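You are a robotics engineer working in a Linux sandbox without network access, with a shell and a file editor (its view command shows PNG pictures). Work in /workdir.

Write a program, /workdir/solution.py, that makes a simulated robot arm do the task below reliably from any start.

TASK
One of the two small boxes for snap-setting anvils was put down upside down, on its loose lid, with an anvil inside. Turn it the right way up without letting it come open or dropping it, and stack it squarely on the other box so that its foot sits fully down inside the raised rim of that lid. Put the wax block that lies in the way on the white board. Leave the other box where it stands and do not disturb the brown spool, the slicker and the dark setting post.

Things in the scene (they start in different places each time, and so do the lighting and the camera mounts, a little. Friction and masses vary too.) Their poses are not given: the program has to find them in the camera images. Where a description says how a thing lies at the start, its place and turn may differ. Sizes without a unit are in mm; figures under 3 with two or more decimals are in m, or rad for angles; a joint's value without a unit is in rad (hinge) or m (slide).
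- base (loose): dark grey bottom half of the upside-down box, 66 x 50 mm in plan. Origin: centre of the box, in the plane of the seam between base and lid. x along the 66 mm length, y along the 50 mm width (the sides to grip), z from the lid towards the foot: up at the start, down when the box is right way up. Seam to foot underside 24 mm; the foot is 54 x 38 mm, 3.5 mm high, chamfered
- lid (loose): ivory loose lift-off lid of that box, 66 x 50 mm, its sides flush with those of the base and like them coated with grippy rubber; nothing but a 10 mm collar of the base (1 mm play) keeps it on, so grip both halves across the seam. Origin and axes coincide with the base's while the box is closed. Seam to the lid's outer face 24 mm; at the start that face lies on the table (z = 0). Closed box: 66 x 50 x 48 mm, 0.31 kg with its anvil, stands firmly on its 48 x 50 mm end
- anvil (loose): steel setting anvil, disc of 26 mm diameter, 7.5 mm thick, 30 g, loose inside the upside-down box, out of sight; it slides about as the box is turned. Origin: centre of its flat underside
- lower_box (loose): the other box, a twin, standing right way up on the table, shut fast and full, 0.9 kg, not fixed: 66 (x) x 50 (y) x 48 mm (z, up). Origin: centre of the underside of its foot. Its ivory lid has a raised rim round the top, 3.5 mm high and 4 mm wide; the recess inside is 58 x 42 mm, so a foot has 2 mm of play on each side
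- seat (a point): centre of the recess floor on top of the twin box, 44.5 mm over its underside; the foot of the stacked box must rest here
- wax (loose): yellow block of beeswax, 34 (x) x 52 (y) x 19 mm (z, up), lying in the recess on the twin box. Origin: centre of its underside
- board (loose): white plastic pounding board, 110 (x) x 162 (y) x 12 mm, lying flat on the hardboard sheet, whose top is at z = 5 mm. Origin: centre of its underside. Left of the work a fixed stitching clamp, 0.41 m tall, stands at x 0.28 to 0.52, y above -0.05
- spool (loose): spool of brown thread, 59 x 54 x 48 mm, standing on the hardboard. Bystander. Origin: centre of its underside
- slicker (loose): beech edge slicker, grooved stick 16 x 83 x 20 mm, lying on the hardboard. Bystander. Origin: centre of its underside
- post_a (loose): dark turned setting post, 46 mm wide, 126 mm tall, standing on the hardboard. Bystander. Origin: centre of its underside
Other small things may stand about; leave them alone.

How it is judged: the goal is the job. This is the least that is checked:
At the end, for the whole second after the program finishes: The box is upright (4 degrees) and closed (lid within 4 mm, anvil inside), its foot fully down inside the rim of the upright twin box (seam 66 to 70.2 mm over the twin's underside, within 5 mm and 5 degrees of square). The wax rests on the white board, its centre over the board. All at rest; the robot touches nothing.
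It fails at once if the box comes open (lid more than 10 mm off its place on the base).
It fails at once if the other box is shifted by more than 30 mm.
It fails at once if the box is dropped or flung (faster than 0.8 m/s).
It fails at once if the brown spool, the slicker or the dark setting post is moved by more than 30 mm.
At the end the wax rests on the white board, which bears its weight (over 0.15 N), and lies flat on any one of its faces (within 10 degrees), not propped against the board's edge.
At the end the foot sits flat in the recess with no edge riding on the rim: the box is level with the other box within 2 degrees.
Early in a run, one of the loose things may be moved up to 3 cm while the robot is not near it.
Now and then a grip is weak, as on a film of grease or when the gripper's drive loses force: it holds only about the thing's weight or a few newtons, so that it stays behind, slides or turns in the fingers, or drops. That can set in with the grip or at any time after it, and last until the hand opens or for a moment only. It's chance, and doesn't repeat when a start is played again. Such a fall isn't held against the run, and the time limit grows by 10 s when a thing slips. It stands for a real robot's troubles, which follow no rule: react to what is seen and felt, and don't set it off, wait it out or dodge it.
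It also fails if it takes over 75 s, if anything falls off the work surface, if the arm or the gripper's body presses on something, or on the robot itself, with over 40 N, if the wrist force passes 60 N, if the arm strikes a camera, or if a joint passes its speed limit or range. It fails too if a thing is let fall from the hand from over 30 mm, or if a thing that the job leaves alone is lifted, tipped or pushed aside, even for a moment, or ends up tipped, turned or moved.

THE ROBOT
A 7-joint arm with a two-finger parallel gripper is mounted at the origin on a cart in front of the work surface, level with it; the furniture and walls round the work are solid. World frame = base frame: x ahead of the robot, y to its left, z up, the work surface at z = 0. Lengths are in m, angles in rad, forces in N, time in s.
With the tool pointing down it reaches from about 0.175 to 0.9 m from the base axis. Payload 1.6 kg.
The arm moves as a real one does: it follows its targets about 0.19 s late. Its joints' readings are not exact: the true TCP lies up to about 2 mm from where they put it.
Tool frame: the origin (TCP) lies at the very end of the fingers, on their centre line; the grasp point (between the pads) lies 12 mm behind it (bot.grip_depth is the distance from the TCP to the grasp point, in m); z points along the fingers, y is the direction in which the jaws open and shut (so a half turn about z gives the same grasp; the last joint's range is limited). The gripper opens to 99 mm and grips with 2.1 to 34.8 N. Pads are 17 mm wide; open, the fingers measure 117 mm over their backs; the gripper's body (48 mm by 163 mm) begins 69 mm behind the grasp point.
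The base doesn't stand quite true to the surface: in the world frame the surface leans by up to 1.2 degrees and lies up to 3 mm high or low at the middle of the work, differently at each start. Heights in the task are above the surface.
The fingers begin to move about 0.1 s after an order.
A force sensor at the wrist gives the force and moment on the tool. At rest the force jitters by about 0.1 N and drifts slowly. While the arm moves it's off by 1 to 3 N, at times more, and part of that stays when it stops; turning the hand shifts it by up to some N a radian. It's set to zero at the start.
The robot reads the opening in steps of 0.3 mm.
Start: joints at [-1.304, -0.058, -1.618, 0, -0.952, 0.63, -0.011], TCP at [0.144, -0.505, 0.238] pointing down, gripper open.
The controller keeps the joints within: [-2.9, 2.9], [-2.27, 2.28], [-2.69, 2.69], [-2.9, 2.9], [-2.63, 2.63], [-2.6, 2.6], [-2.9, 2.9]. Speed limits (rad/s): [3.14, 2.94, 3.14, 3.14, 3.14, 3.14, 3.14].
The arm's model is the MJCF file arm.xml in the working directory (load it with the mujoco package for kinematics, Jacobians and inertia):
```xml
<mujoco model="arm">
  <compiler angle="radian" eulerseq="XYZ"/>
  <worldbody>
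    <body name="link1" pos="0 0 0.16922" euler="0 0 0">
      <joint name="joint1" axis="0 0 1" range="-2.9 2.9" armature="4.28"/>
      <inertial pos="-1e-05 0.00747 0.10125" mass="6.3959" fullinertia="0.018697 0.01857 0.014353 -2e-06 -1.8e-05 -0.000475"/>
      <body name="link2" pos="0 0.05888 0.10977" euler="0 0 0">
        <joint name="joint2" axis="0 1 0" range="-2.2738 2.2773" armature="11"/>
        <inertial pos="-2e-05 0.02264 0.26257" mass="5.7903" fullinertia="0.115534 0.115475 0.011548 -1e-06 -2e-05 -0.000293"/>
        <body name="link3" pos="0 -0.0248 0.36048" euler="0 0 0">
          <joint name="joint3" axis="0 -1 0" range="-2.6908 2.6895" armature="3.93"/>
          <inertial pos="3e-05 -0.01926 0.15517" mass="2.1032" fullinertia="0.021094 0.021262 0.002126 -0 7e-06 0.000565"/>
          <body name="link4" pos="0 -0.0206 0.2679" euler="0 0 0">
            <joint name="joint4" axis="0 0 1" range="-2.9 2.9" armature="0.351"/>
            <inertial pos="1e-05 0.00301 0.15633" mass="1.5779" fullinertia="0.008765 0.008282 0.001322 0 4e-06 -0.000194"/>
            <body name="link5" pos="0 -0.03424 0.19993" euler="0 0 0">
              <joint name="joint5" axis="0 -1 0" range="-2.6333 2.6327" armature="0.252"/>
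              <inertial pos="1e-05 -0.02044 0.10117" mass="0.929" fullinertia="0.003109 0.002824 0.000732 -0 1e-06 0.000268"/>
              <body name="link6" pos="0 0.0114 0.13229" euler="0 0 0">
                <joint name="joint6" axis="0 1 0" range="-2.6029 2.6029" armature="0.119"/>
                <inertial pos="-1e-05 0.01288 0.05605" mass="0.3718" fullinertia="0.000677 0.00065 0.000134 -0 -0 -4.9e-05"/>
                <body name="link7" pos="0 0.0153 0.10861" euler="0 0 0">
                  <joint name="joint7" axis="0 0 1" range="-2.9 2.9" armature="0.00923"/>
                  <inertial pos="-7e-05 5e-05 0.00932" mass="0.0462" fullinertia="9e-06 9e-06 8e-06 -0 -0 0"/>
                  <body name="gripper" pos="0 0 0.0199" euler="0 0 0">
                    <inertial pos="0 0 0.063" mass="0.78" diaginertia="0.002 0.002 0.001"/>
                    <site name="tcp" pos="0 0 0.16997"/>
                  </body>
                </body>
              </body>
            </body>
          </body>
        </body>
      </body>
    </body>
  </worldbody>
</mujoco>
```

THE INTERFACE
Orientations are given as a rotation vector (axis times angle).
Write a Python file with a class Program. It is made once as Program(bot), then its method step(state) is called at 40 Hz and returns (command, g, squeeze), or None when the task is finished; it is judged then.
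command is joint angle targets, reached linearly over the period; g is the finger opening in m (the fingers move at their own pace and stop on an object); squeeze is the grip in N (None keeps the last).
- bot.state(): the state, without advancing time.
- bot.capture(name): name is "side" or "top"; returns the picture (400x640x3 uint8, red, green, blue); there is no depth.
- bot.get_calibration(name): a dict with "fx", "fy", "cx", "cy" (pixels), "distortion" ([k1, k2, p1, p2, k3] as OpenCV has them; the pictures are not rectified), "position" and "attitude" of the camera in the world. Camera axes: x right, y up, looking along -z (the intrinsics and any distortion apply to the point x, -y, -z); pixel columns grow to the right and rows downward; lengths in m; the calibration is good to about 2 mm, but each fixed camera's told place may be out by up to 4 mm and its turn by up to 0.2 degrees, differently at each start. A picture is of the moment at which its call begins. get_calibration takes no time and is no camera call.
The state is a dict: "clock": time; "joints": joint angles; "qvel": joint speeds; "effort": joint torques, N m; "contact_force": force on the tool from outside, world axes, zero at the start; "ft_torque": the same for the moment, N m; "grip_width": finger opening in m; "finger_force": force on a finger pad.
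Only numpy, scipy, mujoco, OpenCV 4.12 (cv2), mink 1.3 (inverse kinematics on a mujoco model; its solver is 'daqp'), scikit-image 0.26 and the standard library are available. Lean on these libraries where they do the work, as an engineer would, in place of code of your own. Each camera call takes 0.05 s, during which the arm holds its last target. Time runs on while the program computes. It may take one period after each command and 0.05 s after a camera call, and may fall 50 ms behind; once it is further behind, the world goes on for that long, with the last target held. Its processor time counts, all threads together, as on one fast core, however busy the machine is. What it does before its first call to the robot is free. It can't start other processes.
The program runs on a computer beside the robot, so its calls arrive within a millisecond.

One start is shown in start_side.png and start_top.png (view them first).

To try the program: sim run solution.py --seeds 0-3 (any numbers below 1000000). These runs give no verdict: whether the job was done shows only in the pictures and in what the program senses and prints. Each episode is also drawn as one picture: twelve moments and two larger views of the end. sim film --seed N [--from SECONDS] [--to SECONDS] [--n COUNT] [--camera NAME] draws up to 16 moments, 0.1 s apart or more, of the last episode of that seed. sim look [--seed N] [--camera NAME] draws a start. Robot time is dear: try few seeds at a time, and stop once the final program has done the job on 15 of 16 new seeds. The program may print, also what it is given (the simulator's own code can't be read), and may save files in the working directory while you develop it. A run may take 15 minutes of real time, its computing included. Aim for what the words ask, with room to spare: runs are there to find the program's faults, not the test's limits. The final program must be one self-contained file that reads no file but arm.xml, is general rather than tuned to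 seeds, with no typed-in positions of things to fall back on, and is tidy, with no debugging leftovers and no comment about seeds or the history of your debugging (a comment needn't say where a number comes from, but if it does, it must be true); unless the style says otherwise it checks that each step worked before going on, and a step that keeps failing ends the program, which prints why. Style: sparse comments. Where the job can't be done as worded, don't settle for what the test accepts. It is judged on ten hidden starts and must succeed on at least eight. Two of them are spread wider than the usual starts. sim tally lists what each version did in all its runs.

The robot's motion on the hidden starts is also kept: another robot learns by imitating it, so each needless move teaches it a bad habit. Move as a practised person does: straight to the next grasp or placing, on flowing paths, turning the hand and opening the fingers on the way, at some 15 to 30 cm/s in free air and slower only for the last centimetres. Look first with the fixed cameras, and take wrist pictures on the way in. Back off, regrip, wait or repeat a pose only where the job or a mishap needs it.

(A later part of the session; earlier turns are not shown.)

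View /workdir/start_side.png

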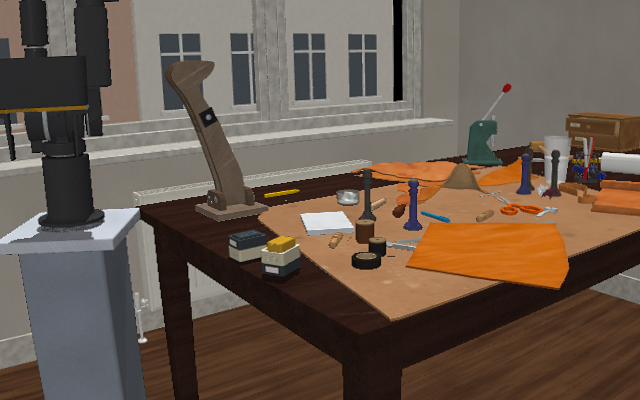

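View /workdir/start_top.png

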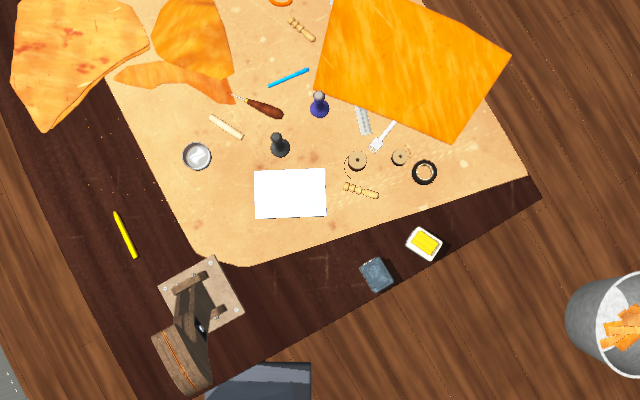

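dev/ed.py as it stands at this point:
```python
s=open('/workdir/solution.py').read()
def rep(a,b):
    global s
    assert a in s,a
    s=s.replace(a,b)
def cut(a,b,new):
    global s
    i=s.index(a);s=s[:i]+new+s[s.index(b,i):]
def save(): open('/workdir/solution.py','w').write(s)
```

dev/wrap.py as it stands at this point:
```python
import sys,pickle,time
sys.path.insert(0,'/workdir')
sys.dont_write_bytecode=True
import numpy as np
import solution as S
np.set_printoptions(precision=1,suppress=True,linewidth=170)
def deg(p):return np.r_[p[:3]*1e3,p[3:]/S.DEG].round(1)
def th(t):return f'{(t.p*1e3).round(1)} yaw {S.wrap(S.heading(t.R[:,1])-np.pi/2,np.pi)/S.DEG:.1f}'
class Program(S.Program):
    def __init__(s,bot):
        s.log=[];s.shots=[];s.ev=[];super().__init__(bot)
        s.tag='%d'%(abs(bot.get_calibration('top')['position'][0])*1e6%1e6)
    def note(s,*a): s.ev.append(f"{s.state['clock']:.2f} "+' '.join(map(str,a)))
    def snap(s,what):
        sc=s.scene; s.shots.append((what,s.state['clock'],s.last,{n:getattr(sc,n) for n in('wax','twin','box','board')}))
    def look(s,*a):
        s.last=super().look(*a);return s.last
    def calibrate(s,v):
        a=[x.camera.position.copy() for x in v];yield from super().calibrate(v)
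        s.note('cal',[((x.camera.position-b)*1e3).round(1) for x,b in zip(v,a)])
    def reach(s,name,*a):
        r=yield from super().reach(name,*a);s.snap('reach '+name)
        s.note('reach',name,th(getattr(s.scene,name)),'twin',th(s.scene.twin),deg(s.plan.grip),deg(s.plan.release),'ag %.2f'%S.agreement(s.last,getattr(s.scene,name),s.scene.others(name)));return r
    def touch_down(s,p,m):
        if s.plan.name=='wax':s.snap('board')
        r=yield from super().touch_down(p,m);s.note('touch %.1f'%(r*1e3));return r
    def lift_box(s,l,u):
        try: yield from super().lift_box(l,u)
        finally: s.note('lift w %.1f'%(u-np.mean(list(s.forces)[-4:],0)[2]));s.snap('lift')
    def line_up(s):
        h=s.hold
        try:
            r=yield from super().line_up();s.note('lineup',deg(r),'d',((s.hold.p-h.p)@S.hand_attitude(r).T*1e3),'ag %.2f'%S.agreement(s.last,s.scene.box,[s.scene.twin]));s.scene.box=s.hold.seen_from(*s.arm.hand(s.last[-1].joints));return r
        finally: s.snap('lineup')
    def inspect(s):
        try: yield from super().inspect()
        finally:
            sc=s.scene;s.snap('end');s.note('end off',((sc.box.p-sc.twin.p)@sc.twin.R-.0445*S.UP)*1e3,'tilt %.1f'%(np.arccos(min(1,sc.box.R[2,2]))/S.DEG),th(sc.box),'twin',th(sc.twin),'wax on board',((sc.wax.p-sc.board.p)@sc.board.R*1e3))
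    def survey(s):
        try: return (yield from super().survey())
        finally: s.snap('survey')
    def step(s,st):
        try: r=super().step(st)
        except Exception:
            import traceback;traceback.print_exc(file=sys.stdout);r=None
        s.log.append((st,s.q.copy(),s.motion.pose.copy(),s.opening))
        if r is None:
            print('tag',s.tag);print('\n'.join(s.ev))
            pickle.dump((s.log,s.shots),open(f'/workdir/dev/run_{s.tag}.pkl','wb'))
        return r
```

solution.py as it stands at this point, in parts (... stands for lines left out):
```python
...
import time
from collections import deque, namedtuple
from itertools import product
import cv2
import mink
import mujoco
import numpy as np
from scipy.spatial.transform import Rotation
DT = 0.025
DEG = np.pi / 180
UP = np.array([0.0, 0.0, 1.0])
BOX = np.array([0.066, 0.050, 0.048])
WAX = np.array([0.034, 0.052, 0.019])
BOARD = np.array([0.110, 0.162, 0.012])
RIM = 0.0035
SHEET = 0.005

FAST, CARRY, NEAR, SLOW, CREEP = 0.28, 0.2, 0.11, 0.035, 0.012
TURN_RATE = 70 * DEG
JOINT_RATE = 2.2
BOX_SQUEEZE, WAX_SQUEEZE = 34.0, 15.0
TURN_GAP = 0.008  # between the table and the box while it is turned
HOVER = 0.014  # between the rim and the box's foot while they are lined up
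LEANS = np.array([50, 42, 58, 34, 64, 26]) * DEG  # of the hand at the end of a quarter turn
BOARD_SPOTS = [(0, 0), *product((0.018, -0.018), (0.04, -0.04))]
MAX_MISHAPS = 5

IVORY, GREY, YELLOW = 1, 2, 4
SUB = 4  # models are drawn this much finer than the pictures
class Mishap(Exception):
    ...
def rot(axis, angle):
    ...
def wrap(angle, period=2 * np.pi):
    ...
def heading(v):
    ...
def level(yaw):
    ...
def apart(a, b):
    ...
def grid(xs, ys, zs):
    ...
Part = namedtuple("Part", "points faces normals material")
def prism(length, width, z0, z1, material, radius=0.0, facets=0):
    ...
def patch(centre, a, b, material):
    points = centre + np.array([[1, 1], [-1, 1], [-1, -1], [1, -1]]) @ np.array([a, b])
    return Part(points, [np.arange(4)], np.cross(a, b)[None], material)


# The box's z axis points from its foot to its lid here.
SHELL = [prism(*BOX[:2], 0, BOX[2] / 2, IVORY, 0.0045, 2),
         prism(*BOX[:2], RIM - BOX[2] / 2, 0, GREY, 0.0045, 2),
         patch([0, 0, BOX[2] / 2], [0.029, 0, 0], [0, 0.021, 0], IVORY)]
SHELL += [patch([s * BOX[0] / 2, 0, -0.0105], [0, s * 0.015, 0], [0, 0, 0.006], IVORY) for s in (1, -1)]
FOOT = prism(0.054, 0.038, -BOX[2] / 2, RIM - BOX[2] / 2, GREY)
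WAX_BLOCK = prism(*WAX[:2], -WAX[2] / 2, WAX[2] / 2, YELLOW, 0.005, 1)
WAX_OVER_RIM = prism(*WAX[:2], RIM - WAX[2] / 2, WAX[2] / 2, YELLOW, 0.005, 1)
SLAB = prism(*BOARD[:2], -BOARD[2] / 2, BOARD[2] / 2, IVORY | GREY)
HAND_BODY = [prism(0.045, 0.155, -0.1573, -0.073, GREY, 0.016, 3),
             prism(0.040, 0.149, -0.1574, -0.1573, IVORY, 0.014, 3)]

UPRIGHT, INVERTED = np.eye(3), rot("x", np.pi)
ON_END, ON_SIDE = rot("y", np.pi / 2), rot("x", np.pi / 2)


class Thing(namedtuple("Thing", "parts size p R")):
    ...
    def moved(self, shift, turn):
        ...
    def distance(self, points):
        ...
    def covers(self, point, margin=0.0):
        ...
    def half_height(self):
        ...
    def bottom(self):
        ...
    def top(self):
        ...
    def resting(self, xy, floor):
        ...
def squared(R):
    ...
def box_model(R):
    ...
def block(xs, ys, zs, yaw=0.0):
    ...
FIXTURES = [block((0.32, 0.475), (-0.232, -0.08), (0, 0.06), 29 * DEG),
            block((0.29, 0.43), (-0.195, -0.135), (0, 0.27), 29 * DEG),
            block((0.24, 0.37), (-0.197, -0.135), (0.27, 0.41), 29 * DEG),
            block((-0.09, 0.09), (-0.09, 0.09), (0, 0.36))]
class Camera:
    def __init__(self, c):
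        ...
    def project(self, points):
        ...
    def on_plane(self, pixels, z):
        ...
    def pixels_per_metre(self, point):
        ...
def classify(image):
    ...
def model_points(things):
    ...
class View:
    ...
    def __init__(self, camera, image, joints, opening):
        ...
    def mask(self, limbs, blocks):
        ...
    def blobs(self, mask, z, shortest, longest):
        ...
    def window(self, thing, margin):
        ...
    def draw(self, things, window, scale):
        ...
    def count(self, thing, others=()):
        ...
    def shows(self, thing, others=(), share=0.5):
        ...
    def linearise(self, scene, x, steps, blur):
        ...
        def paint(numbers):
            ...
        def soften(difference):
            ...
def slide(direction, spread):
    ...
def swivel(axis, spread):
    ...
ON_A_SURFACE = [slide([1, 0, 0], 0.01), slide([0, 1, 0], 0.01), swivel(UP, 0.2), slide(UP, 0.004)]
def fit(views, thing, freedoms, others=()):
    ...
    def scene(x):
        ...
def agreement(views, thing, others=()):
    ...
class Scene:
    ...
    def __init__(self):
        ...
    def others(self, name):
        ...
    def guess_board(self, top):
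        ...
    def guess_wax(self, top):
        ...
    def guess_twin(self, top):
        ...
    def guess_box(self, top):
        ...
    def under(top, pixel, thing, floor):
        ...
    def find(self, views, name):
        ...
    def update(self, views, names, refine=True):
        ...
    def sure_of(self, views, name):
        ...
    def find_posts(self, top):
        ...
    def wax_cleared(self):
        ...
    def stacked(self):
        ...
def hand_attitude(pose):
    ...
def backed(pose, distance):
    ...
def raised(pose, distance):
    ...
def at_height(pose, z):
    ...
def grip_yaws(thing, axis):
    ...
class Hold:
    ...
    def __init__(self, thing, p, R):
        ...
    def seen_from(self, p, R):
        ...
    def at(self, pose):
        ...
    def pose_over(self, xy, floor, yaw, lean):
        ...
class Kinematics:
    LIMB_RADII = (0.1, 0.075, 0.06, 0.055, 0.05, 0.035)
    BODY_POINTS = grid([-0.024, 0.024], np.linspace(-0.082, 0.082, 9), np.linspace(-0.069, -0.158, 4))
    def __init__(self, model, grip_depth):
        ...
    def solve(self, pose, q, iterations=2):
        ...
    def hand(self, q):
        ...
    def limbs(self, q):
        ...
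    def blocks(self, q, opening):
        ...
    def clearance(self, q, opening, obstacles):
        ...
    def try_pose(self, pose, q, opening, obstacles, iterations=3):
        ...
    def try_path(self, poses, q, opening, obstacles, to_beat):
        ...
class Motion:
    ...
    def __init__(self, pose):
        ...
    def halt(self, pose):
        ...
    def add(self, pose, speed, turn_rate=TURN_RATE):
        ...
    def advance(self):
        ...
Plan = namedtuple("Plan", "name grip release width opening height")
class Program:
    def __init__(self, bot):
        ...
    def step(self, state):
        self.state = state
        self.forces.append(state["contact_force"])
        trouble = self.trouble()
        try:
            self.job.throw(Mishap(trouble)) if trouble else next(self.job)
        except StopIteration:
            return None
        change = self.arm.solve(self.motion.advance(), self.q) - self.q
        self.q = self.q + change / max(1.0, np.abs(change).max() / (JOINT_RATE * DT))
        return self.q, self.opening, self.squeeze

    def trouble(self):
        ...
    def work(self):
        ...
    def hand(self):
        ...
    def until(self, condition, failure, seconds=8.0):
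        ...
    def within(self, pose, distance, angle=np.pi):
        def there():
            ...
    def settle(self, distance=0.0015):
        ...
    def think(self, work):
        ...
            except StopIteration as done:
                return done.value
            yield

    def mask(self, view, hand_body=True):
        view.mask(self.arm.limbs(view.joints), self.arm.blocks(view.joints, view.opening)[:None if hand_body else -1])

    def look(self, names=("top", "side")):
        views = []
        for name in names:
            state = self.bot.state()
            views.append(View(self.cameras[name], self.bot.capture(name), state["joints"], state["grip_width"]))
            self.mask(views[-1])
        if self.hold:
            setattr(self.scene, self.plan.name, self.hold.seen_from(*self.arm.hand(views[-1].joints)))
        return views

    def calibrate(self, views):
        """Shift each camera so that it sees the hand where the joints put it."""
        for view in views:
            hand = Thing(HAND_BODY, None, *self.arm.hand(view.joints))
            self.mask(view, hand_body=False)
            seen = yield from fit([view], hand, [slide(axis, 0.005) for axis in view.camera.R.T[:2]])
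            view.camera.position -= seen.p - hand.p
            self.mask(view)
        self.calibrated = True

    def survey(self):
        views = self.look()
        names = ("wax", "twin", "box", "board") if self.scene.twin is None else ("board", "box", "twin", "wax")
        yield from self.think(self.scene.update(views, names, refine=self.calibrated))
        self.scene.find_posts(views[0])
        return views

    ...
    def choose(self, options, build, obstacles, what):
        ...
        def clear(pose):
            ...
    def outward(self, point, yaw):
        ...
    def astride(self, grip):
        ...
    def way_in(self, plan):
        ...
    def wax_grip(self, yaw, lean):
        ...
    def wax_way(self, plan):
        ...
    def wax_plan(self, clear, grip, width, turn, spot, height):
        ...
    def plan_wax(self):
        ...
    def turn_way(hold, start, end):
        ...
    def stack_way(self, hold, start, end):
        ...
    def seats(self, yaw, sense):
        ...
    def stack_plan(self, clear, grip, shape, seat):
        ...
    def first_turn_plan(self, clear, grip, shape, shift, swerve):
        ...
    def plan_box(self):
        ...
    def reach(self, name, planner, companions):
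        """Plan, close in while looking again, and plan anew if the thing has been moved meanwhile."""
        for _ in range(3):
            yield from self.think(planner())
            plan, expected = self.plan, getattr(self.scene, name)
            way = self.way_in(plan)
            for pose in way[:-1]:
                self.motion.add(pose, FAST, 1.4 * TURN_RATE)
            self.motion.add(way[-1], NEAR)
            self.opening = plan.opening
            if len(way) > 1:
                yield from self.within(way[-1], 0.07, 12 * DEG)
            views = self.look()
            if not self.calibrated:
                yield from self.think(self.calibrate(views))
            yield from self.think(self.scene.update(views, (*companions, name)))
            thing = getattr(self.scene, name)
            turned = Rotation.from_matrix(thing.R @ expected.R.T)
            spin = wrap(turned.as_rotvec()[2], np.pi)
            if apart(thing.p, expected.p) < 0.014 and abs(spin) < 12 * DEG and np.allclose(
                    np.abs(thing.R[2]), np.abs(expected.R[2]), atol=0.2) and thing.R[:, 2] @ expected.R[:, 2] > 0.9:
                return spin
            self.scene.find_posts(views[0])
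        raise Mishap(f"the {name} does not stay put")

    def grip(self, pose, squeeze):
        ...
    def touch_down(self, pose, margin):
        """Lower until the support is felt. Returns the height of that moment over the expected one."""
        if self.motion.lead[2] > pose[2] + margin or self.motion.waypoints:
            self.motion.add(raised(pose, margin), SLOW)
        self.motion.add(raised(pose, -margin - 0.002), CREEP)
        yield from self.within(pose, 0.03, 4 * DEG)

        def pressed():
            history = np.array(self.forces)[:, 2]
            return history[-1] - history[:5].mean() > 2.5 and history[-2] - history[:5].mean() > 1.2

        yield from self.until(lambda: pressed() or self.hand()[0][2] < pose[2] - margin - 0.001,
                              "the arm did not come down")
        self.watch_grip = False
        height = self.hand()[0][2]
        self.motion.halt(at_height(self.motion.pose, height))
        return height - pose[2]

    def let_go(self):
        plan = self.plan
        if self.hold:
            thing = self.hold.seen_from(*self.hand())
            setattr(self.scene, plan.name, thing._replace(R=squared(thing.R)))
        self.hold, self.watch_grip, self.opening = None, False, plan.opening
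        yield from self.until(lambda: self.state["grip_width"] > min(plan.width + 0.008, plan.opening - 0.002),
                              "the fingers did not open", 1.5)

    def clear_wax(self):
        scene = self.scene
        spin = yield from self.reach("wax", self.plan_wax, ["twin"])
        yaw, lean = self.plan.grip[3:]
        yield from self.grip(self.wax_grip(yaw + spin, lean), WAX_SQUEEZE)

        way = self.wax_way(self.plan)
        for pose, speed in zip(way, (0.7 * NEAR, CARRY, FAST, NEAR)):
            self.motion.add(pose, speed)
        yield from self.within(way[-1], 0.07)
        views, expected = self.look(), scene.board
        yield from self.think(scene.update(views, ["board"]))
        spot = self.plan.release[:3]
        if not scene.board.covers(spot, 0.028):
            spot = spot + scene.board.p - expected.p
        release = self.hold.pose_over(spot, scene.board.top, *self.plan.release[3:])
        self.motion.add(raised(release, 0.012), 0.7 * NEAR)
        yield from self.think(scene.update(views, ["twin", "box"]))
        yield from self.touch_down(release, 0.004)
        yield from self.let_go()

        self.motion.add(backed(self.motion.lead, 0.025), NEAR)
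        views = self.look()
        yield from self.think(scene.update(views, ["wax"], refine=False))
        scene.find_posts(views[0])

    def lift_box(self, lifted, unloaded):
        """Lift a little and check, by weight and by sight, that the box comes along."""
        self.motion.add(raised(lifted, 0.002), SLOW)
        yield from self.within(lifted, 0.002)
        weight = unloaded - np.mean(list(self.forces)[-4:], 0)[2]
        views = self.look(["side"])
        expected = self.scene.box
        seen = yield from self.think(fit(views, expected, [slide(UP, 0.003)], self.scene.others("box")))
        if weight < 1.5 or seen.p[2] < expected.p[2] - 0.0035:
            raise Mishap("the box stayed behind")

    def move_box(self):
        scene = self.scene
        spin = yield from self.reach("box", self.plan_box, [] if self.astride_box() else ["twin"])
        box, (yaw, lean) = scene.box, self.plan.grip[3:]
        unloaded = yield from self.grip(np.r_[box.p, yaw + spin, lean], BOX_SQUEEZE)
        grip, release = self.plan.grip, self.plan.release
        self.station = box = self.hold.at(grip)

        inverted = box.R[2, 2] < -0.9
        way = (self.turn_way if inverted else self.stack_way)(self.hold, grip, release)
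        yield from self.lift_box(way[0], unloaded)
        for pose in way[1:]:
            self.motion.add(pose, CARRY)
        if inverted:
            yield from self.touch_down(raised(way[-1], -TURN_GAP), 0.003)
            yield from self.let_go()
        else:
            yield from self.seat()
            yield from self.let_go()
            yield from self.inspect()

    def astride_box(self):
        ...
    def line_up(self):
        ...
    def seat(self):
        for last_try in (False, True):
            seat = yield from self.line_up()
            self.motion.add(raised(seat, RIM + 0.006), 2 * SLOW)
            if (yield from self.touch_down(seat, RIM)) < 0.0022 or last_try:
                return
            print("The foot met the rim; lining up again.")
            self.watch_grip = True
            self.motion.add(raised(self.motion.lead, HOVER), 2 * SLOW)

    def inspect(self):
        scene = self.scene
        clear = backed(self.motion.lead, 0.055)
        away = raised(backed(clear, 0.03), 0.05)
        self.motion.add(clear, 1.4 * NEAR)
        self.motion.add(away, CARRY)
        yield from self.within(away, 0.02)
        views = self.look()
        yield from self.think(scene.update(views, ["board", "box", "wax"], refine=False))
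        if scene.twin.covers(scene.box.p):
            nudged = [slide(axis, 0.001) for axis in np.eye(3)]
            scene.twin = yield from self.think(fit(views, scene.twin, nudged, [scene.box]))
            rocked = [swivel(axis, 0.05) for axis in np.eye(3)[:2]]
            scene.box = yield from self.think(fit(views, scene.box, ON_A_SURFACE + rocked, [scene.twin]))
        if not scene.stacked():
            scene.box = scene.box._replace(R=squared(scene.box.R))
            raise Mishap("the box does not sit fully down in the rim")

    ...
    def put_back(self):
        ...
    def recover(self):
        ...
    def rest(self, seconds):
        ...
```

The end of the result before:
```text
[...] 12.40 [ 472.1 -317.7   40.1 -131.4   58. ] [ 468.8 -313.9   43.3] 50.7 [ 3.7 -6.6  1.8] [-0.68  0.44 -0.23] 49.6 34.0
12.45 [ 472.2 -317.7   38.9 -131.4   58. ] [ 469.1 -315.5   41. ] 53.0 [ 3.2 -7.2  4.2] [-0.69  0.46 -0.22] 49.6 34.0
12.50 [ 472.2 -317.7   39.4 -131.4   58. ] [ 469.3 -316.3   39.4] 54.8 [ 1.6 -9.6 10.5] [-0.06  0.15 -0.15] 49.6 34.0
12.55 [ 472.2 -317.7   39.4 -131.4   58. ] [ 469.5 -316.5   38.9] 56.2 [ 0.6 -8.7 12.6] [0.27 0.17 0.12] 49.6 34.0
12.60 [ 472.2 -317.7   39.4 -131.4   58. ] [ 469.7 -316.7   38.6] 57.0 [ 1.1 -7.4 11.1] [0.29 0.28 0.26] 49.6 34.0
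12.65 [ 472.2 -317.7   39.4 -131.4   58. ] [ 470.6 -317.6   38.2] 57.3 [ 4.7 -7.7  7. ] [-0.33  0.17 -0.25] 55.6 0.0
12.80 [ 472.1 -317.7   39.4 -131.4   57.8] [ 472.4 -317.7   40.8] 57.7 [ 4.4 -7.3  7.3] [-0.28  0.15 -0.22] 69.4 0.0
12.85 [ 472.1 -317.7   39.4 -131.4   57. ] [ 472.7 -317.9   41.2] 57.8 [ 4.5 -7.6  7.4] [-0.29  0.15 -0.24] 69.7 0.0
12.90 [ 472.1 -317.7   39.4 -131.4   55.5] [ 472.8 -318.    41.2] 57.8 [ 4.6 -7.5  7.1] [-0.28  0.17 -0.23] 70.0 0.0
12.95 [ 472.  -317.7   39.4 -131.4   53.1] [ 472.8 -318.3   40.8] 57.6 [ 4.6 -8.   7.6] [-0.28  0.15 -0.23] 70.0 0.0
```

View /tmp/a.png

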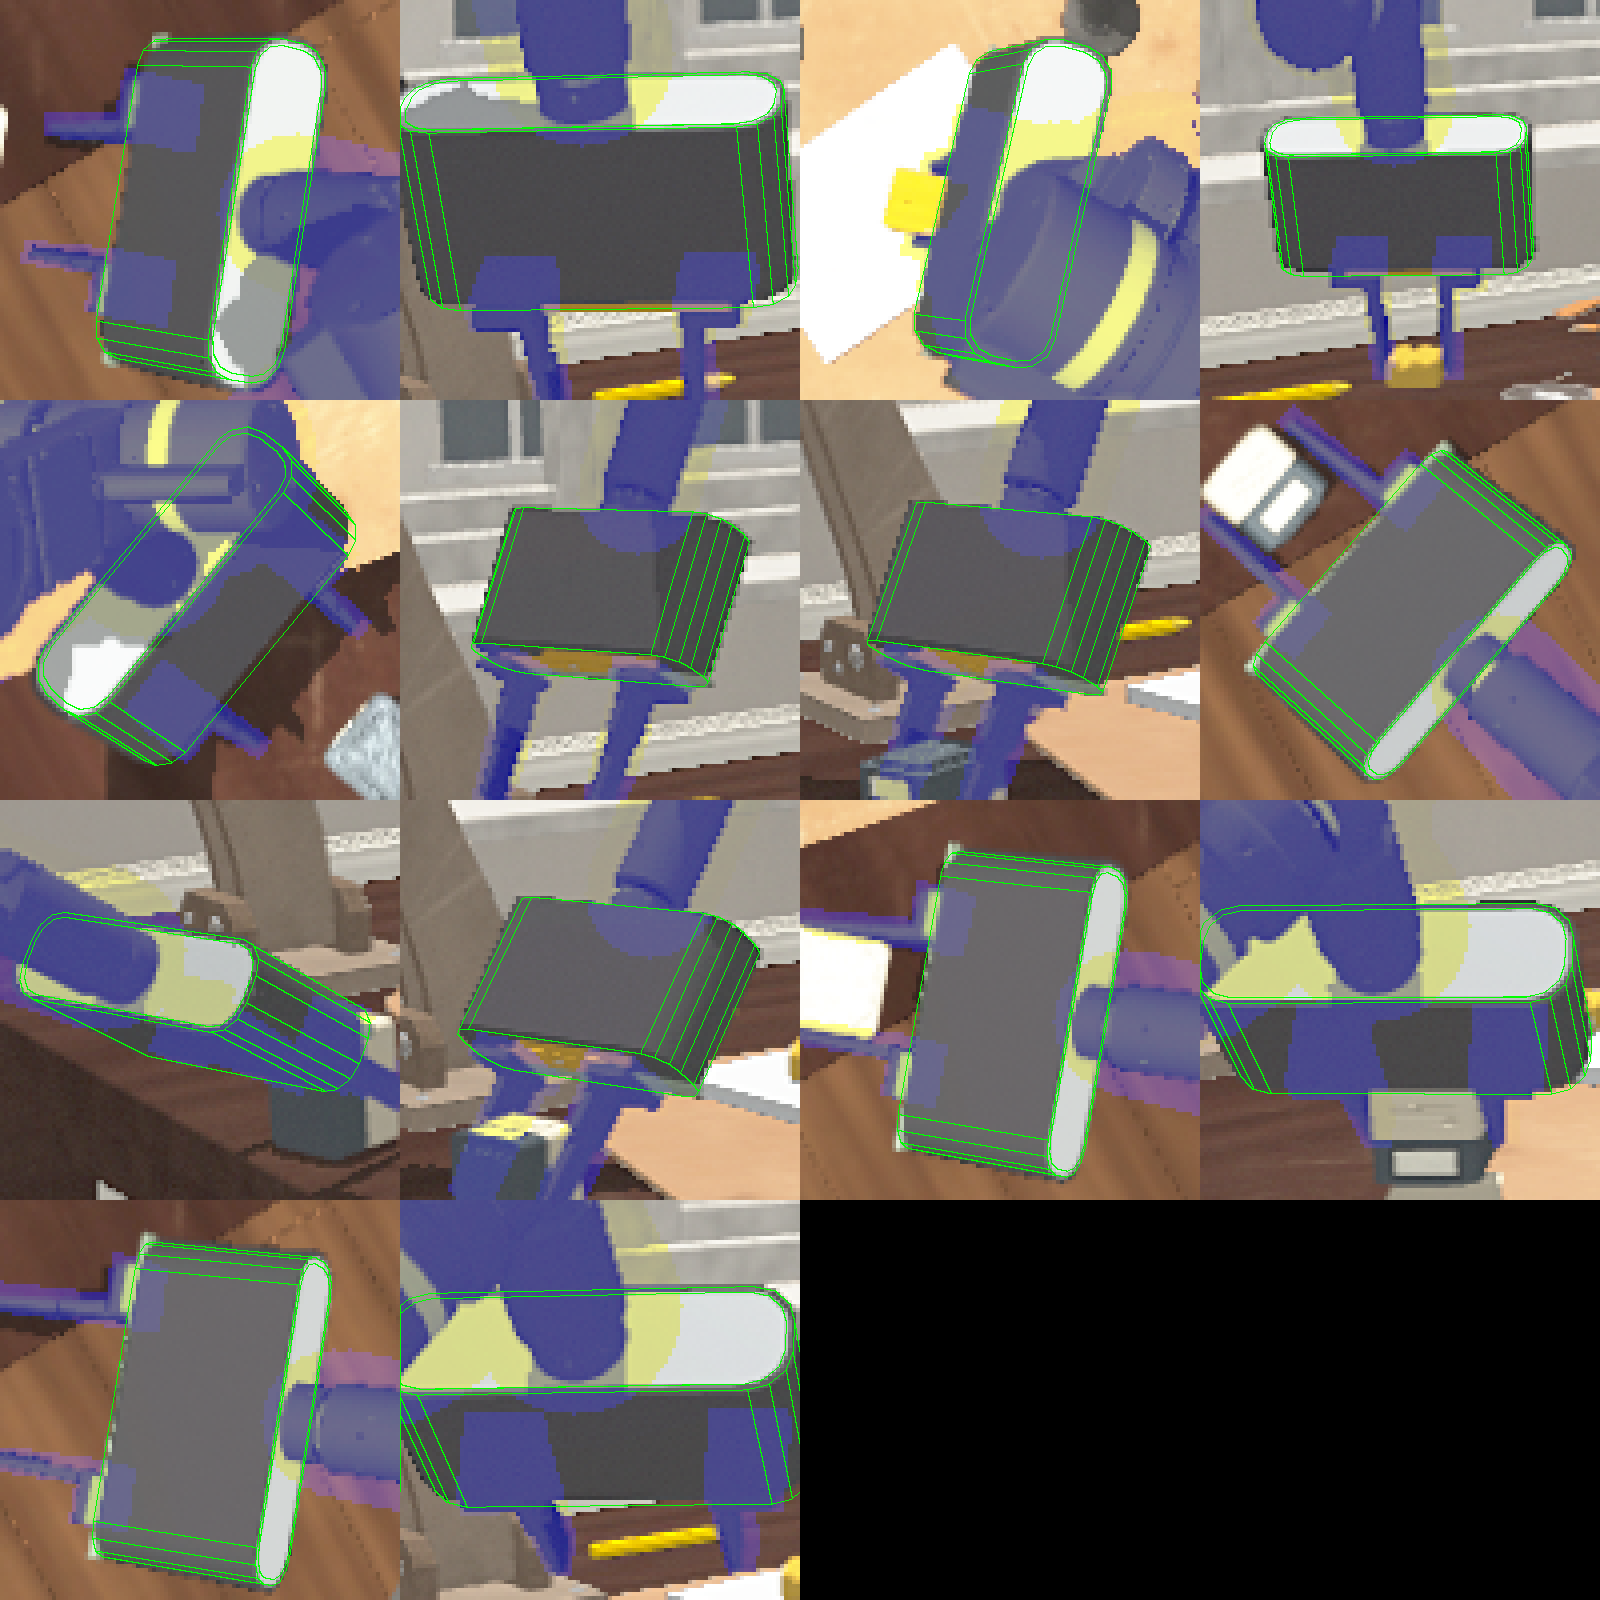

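```bash
cd /workdir/dev; python - <<'E'
from ed import *
rep("prism(0.045, 0.155,","prism(0.045, 0.159,");rep("prism(0.040, 0.149,","prism(0.040, 0.151,")
rep("JOINT_RATE = 2.2","JOINT_RATE = 2.6")
rep("TURN_GAP = 0.008","TURN_GAP = 0.009")
rep('''        change = self.arm.solve(self.motion.advance(), self.q) - self.q
''','''        change = self.arm.solve(self.motion.advance(), self.q) - self.q
''')
cut("    def look(self","        if self.hold:",'''    def look(self, names=("top", "side")):
        views = []
        for name in names:
            # The arm holds its target during a capture; a double stride before and after evens that out.
            moving = bool(self.motion.waypoints)
            if moving:
                self.motion.advance()
                yield
            state = self.bot.state()
            views.append(View(self.cameras[name], self.bot.capture(name), state["joints"], state["grip_width"]))
            self.mask(views[-1])
            if moving:
                self.motion.advance()
                yield
''')
rep("views, expected = self.look(), scene.board","views, expected = (yield from self.look()), scene.board")
rep("views = self.look(","views = yield from self.look(")
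rep('''    def lift_box(self, lifted, unloaded):
        """Lift a little and check, by weight and by sight, that the box comes along."""
        self.motion.add(raised(lifted, 0.002), SLOW)
        yield from self.within(lifted, 0.002)
''','''    def lift_box(self, way, unloaded):
        """Set off slowly and check, by weight and by sight, that the box comes along."""
        self.motion.add(way[0], SLOW)
        if np.linalg.norm((way[1] - way[0])[:3]) < 0.025:
            self.motion.add(way[1], NEAR, 0.5 * TURN_RATE)
        yield from self.until(lambda: self.hand()[0][2] > way[0][2] - 0.003, "the arm did not rise")
''')
rep('''            raise Mishap("the box stayed behind")
''','''            raise Mishap("the box stayed behind")
        for pose in way[1:]:
            self.motion.add(pose, CARRY)
''')
rep('''self.lift_box(way[0], unloaded)
        for pose in way[1:]:
            self.motion.add(pose, CARRY)
''','''self.lift_box(way, unloaded)
''')
rep("-TURN_GAP), 0.003)","-TURN_GAP), 0.004)")
rep("self.motion.add(raised(pose, margin), SLOW)","self.motion.add(raised(pose, margin), 0.7 * SLOW)")
rep("self.motion.add(raised(seat, RIM + 0.006), 2 * SLOW)","self.motion.add(raised(seat, RIM + 0.005), 2 * SLOW)")
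rep('''            nudged = [slide(axis, 0.001) for axis in np.eye(3)]''','''            nudged = [slide(UP, 0.002), slide(self.cameras["side"].R[:, 0], 0.001)]''')
save()
E
sed -i 's/s.last=super().look(\*a);return s.last/s.last=yield from super().look(*a);return s.last/' wrap.py; cd ..; sim run dev/wrap.py --seeds 5-8
```

```text
seed 5: ran (20.9 s)
  peaks (forces smoothed over 0.04 s; joint_speed as a share of its limit): {'wrist_N': 10.41, 'joint_speed': 0.4}
  printed:
    Done: the box is stacked and the wax is on the board.
    tag 488061
    2.15 cal [array([-1. ,  2.2, -0.1]), array([ 3. , -0.8, -2.7])]
    2.33 reach wax [ 496.4 -215.8   52.5] yaw -56.9 twin [ 496.6 -216.2   22.5] yaw 32.1 [ 495.2 -218.8   65.  -147.4   25. ] [ 670.  -107.8   37.5 -147.4   25. ] ag 0.83
    6.15 touch -0.3
    8.18 reach box [ 520.8 -432.8   18.1] yaw 50.1 twin [ 496.5 -216.3   21.7] yaw 32.4 [ 520.8 -432.8   18.  -129.8  -40. ] [ 520.8 -432.8   27.  -129.8   50. ] ag 0.84
    10.03 lift w 3.1
    11.45 touch 6.5
    11.93 reach box [ 514.8 -436.2   26.9] yaw 50.0 twin [ 496.5 -216.3   21.7] yaw 32.4 [ 518.3 -433.7   33.5 -130.   -40. ] [ 496.5 -216.3   66.2 -147.6   50. ] ag 0.90
    14.32 lift w 2.3
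    17.18 lineup [ 498.4 -217.1   70.  -147.6   50. ] d [-1.8  0.7 -3.7] ag 0.84
    18.00 touch 1.4
    19.35 end off [-2.3  0.6  0.1] tilt 1.2 [ 495.9 -217.1   66.7] yaw 32.8 twin [ 498.2 -216.4   22.1] yaw 32.4 wax on board [-0.3  0.  15.2]
seed 6: ran (25.97 s)
  peaks (forces smoothed over 0.04 s; joint_speed as a share of its limit): {'wrist_N': 9.16, 'joint_speed': 0.54}
  printed:
    At 10.2 s: the grip went weak.
    At 17.3 s: the grip went weak.
    Done: the box is stacked and the wax is on the board.
    tag 516017
    1.95 cal [array([-0.7,  3.7, -0. ]), array([-1.7,  0.2,  0. ])]
    2.10 reach wax [ 529.6 -415.6   58.4] yaw -49.0 twin [ 531.6 -417.    28.4] yaw 40.0 [ 528.1 -422.4   65.  -139.    25. ] [ 710.1 -124.    37.5 -139.    25. ] ag 0.83
    6.12 touch -0.5
    8.43 reach box [ 422.6 -174.8   30.3] yaw 54.5 twin [ 531.5 -417.4   28.1] yaw 40.2 [ 421.1 -177.7   24.  -125.4   48. ] [ 467.1 -277.6   33.  -150.4  -42. ] ag 0.91
    10.15 lift w 0.1
    10.65 touch 2.6
    11.90 reach box [ 422.4 -174.    30.3] yaw 54.7 twin [ 531.5 -417.4   28.1] yaw 40.2 [ 422.5 -173.9   30.3 -125.2   48. ] [ 467.4 -274.3   39.3 -150.2  -42. ] ag 0.92
    12.88 lift w 3.4
    15.00 touch 0.0
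    15.45 reach box [ 470.2 -272.9   38.7] yaw 29.3 twin [ 531.5 -417.4   28.1] yaw 40.2 [ 467.6 -274.3   39.3 -150.2   40. ] [ 531.5 -417.4   72.6 -139.8  -50. ] ag 0.88
    17.32 lift w -1.1
    17.68 touch 3.8
    18.80 reach box [ 470.7 -273.1   38.7] yaw 29.2 twin [ 531.5 -417.4   28.1] yaw 40.2 [ 470.6 -273.    38.7 -150.6   40. ] [ 531.5 -417.4   72.6 -139.8  -50. ] ag 0.85
    19.85 lift w 3.7
    22.32 lineup [ 530.1 -418.3   73.6 -139.8  -50. ] d [ 1.5  1.  -1. ] ag 0.89
    23.30 touch -0.1
    24.60 end off [-0.  -0.8 -0.3] tilt 0.5 [ 532.3 -418.    72.6] yaw 39.9 twin [ 531.8 -417.4   28.4] yaw 40.2 wax on board [19.5 -8.5 14.3]
seed 7: ran (22.3 s)
  peaks (forces smoothed over 0.04 s; joint_speed as a share of its limit): {'wrist_N': 24.07, 'joint_speed': 0.44}
  printed:
    At 13.2 s: the grip went weak.
    At 13.7 s: the hand ran into something.
    At 14.0 s: the hand ran into something.
    Done: the box is stacked and the wax is on the board.
    tag 501075
    2.12 cal [array([-2.6,  2.9, -0.3]), array([ 1.8, -0.1,  0.2])]
    2.27 reach wax [ 479.1 -199.9   56.5] yaw -29.2 twin [ 478.7 -201.5   26.5] yaw 63.1 [ 480.3 -205.7   65.  -119.1   25. ] [ 640.6 -149.4   37.5 -119.1   25. ] ag 0.80
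    5.40 touch 4.5
    7.12 reach box [ 481.5 -323.1   21.5] yaw 57.5 twin [ 478.7 -201.5   26.5] yaw 63.1 [ 484.4 -325.9   24.  -122.1  -26. ] [ 484.4 -325.9   33.  -122.1   64. ] ag 0.94
    9.00 lift w 3.4
    10.43 touch 6.3
    10.95 reach box [ 481.  -326.8   29.2] yaw 57.6 twin [ 478.7 -201.5   26.5] yaw 63.1 [ 483.  -326.4   36.8 -122.2  -32. ] [ 478.7 -201.5   71.  -116.9   58. ] ag 0.87
    13.22 lift w 2.7
    13.85 touch 6.7
    14.97 reach box [ 479.9 -326.9   30.7] yaw 56.4 twin [ 478.7 -201.5   26.5] yaw 63.1 [ 480.  -327.    30.8 -123.9  -32. ] [ 478.7 -201.5   71.  -116.9   58. ] ag 0.91
    15.95 lift w 3.3
    18.35 lineup [ 482.  -200.7   77.2 -116.8   58. ] d [-3.3 -0.7 -6.1] ag 0.85
    19.57 touch -3.7
    20.90 end off [0.9 0.4 0.1] tilt 1.8 [ 480.3 -200.6   67.9] yaw 62.8 twin [ 480.2 -201.6   23.2] yaw 63.1 wax on board [-14.   -9.1  16.2]
seed 8: ran (21.52 s)
  peaks (forces smoothed over 0.04 s; joint_speed as a share of its limit): {'wrist_N': 8.69, 'joint_speed': 0.69}
  printed:
    Done: the box is stacked and the wax is on the board.
    tag 496050
    1.93 cal [array([0.4, 2.8, 0. ]), array([-1.9,  0.4,  0.7])]
    2.02 reach wax [ 504.  -364.    53.4] yaw -16.0 twin [ 503.8 -365.4   23.4] yaw 70.9 [ 502.8 -369.2   65.  -105.9   25. ] [ 636.5  -91.4   37.5 -105.9   25. ] ag 0.79
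    6.25 touch -3.7
    8.32 reach box [ 420.8 -219.3   23. ] yaw 63.1 twin [ 504.7 -365.7   22.9] yaw 70.7 [ 420.  -223.4   24.  -116.8   40. ] [ 420.  -223.4   33.  -166.8  -50. ] ag 0.83
    10.40 lift w 2.9
    12.12 touch 3.7
    12.55 reach box [ 424.1 -219.6   32.7] yaw 13.1 twin [ 504.7 -365.7   22.9] yaw 70.7 [ 420.3 -222.7   35.6 -166.    48. ] [ 504.7 -365.7   67.4 -109.3  -42. ] ag 0.88
    15.10 lift w 3.0
    17.73 lineup [ 504.1 -367.1   73.1 -109.   -42. ] d [ 0.5  1.4 -5.7] ag 0.84
    18.70 touch -0.8
    20.05 end off [ 1.1 -2.  -0.3] tilt 0.9 [ 505.7 -365.2   67.6] yaw 70.8 twin [ 503.4 -365.6   23.4] yaw 70.7 wax on board [13.7 -5.7 11.8]
seed 5 drawn, picture: /workdir/pics/film_32_5.png
seed 6 drawn, picture: /workdir/pics/film_32_6.png
seed 7 drawn, picture: /workdir/pics/film_32_7.png
seed 8 drawn, picture: /workdir/pics/film_32_8.png
4 run
```

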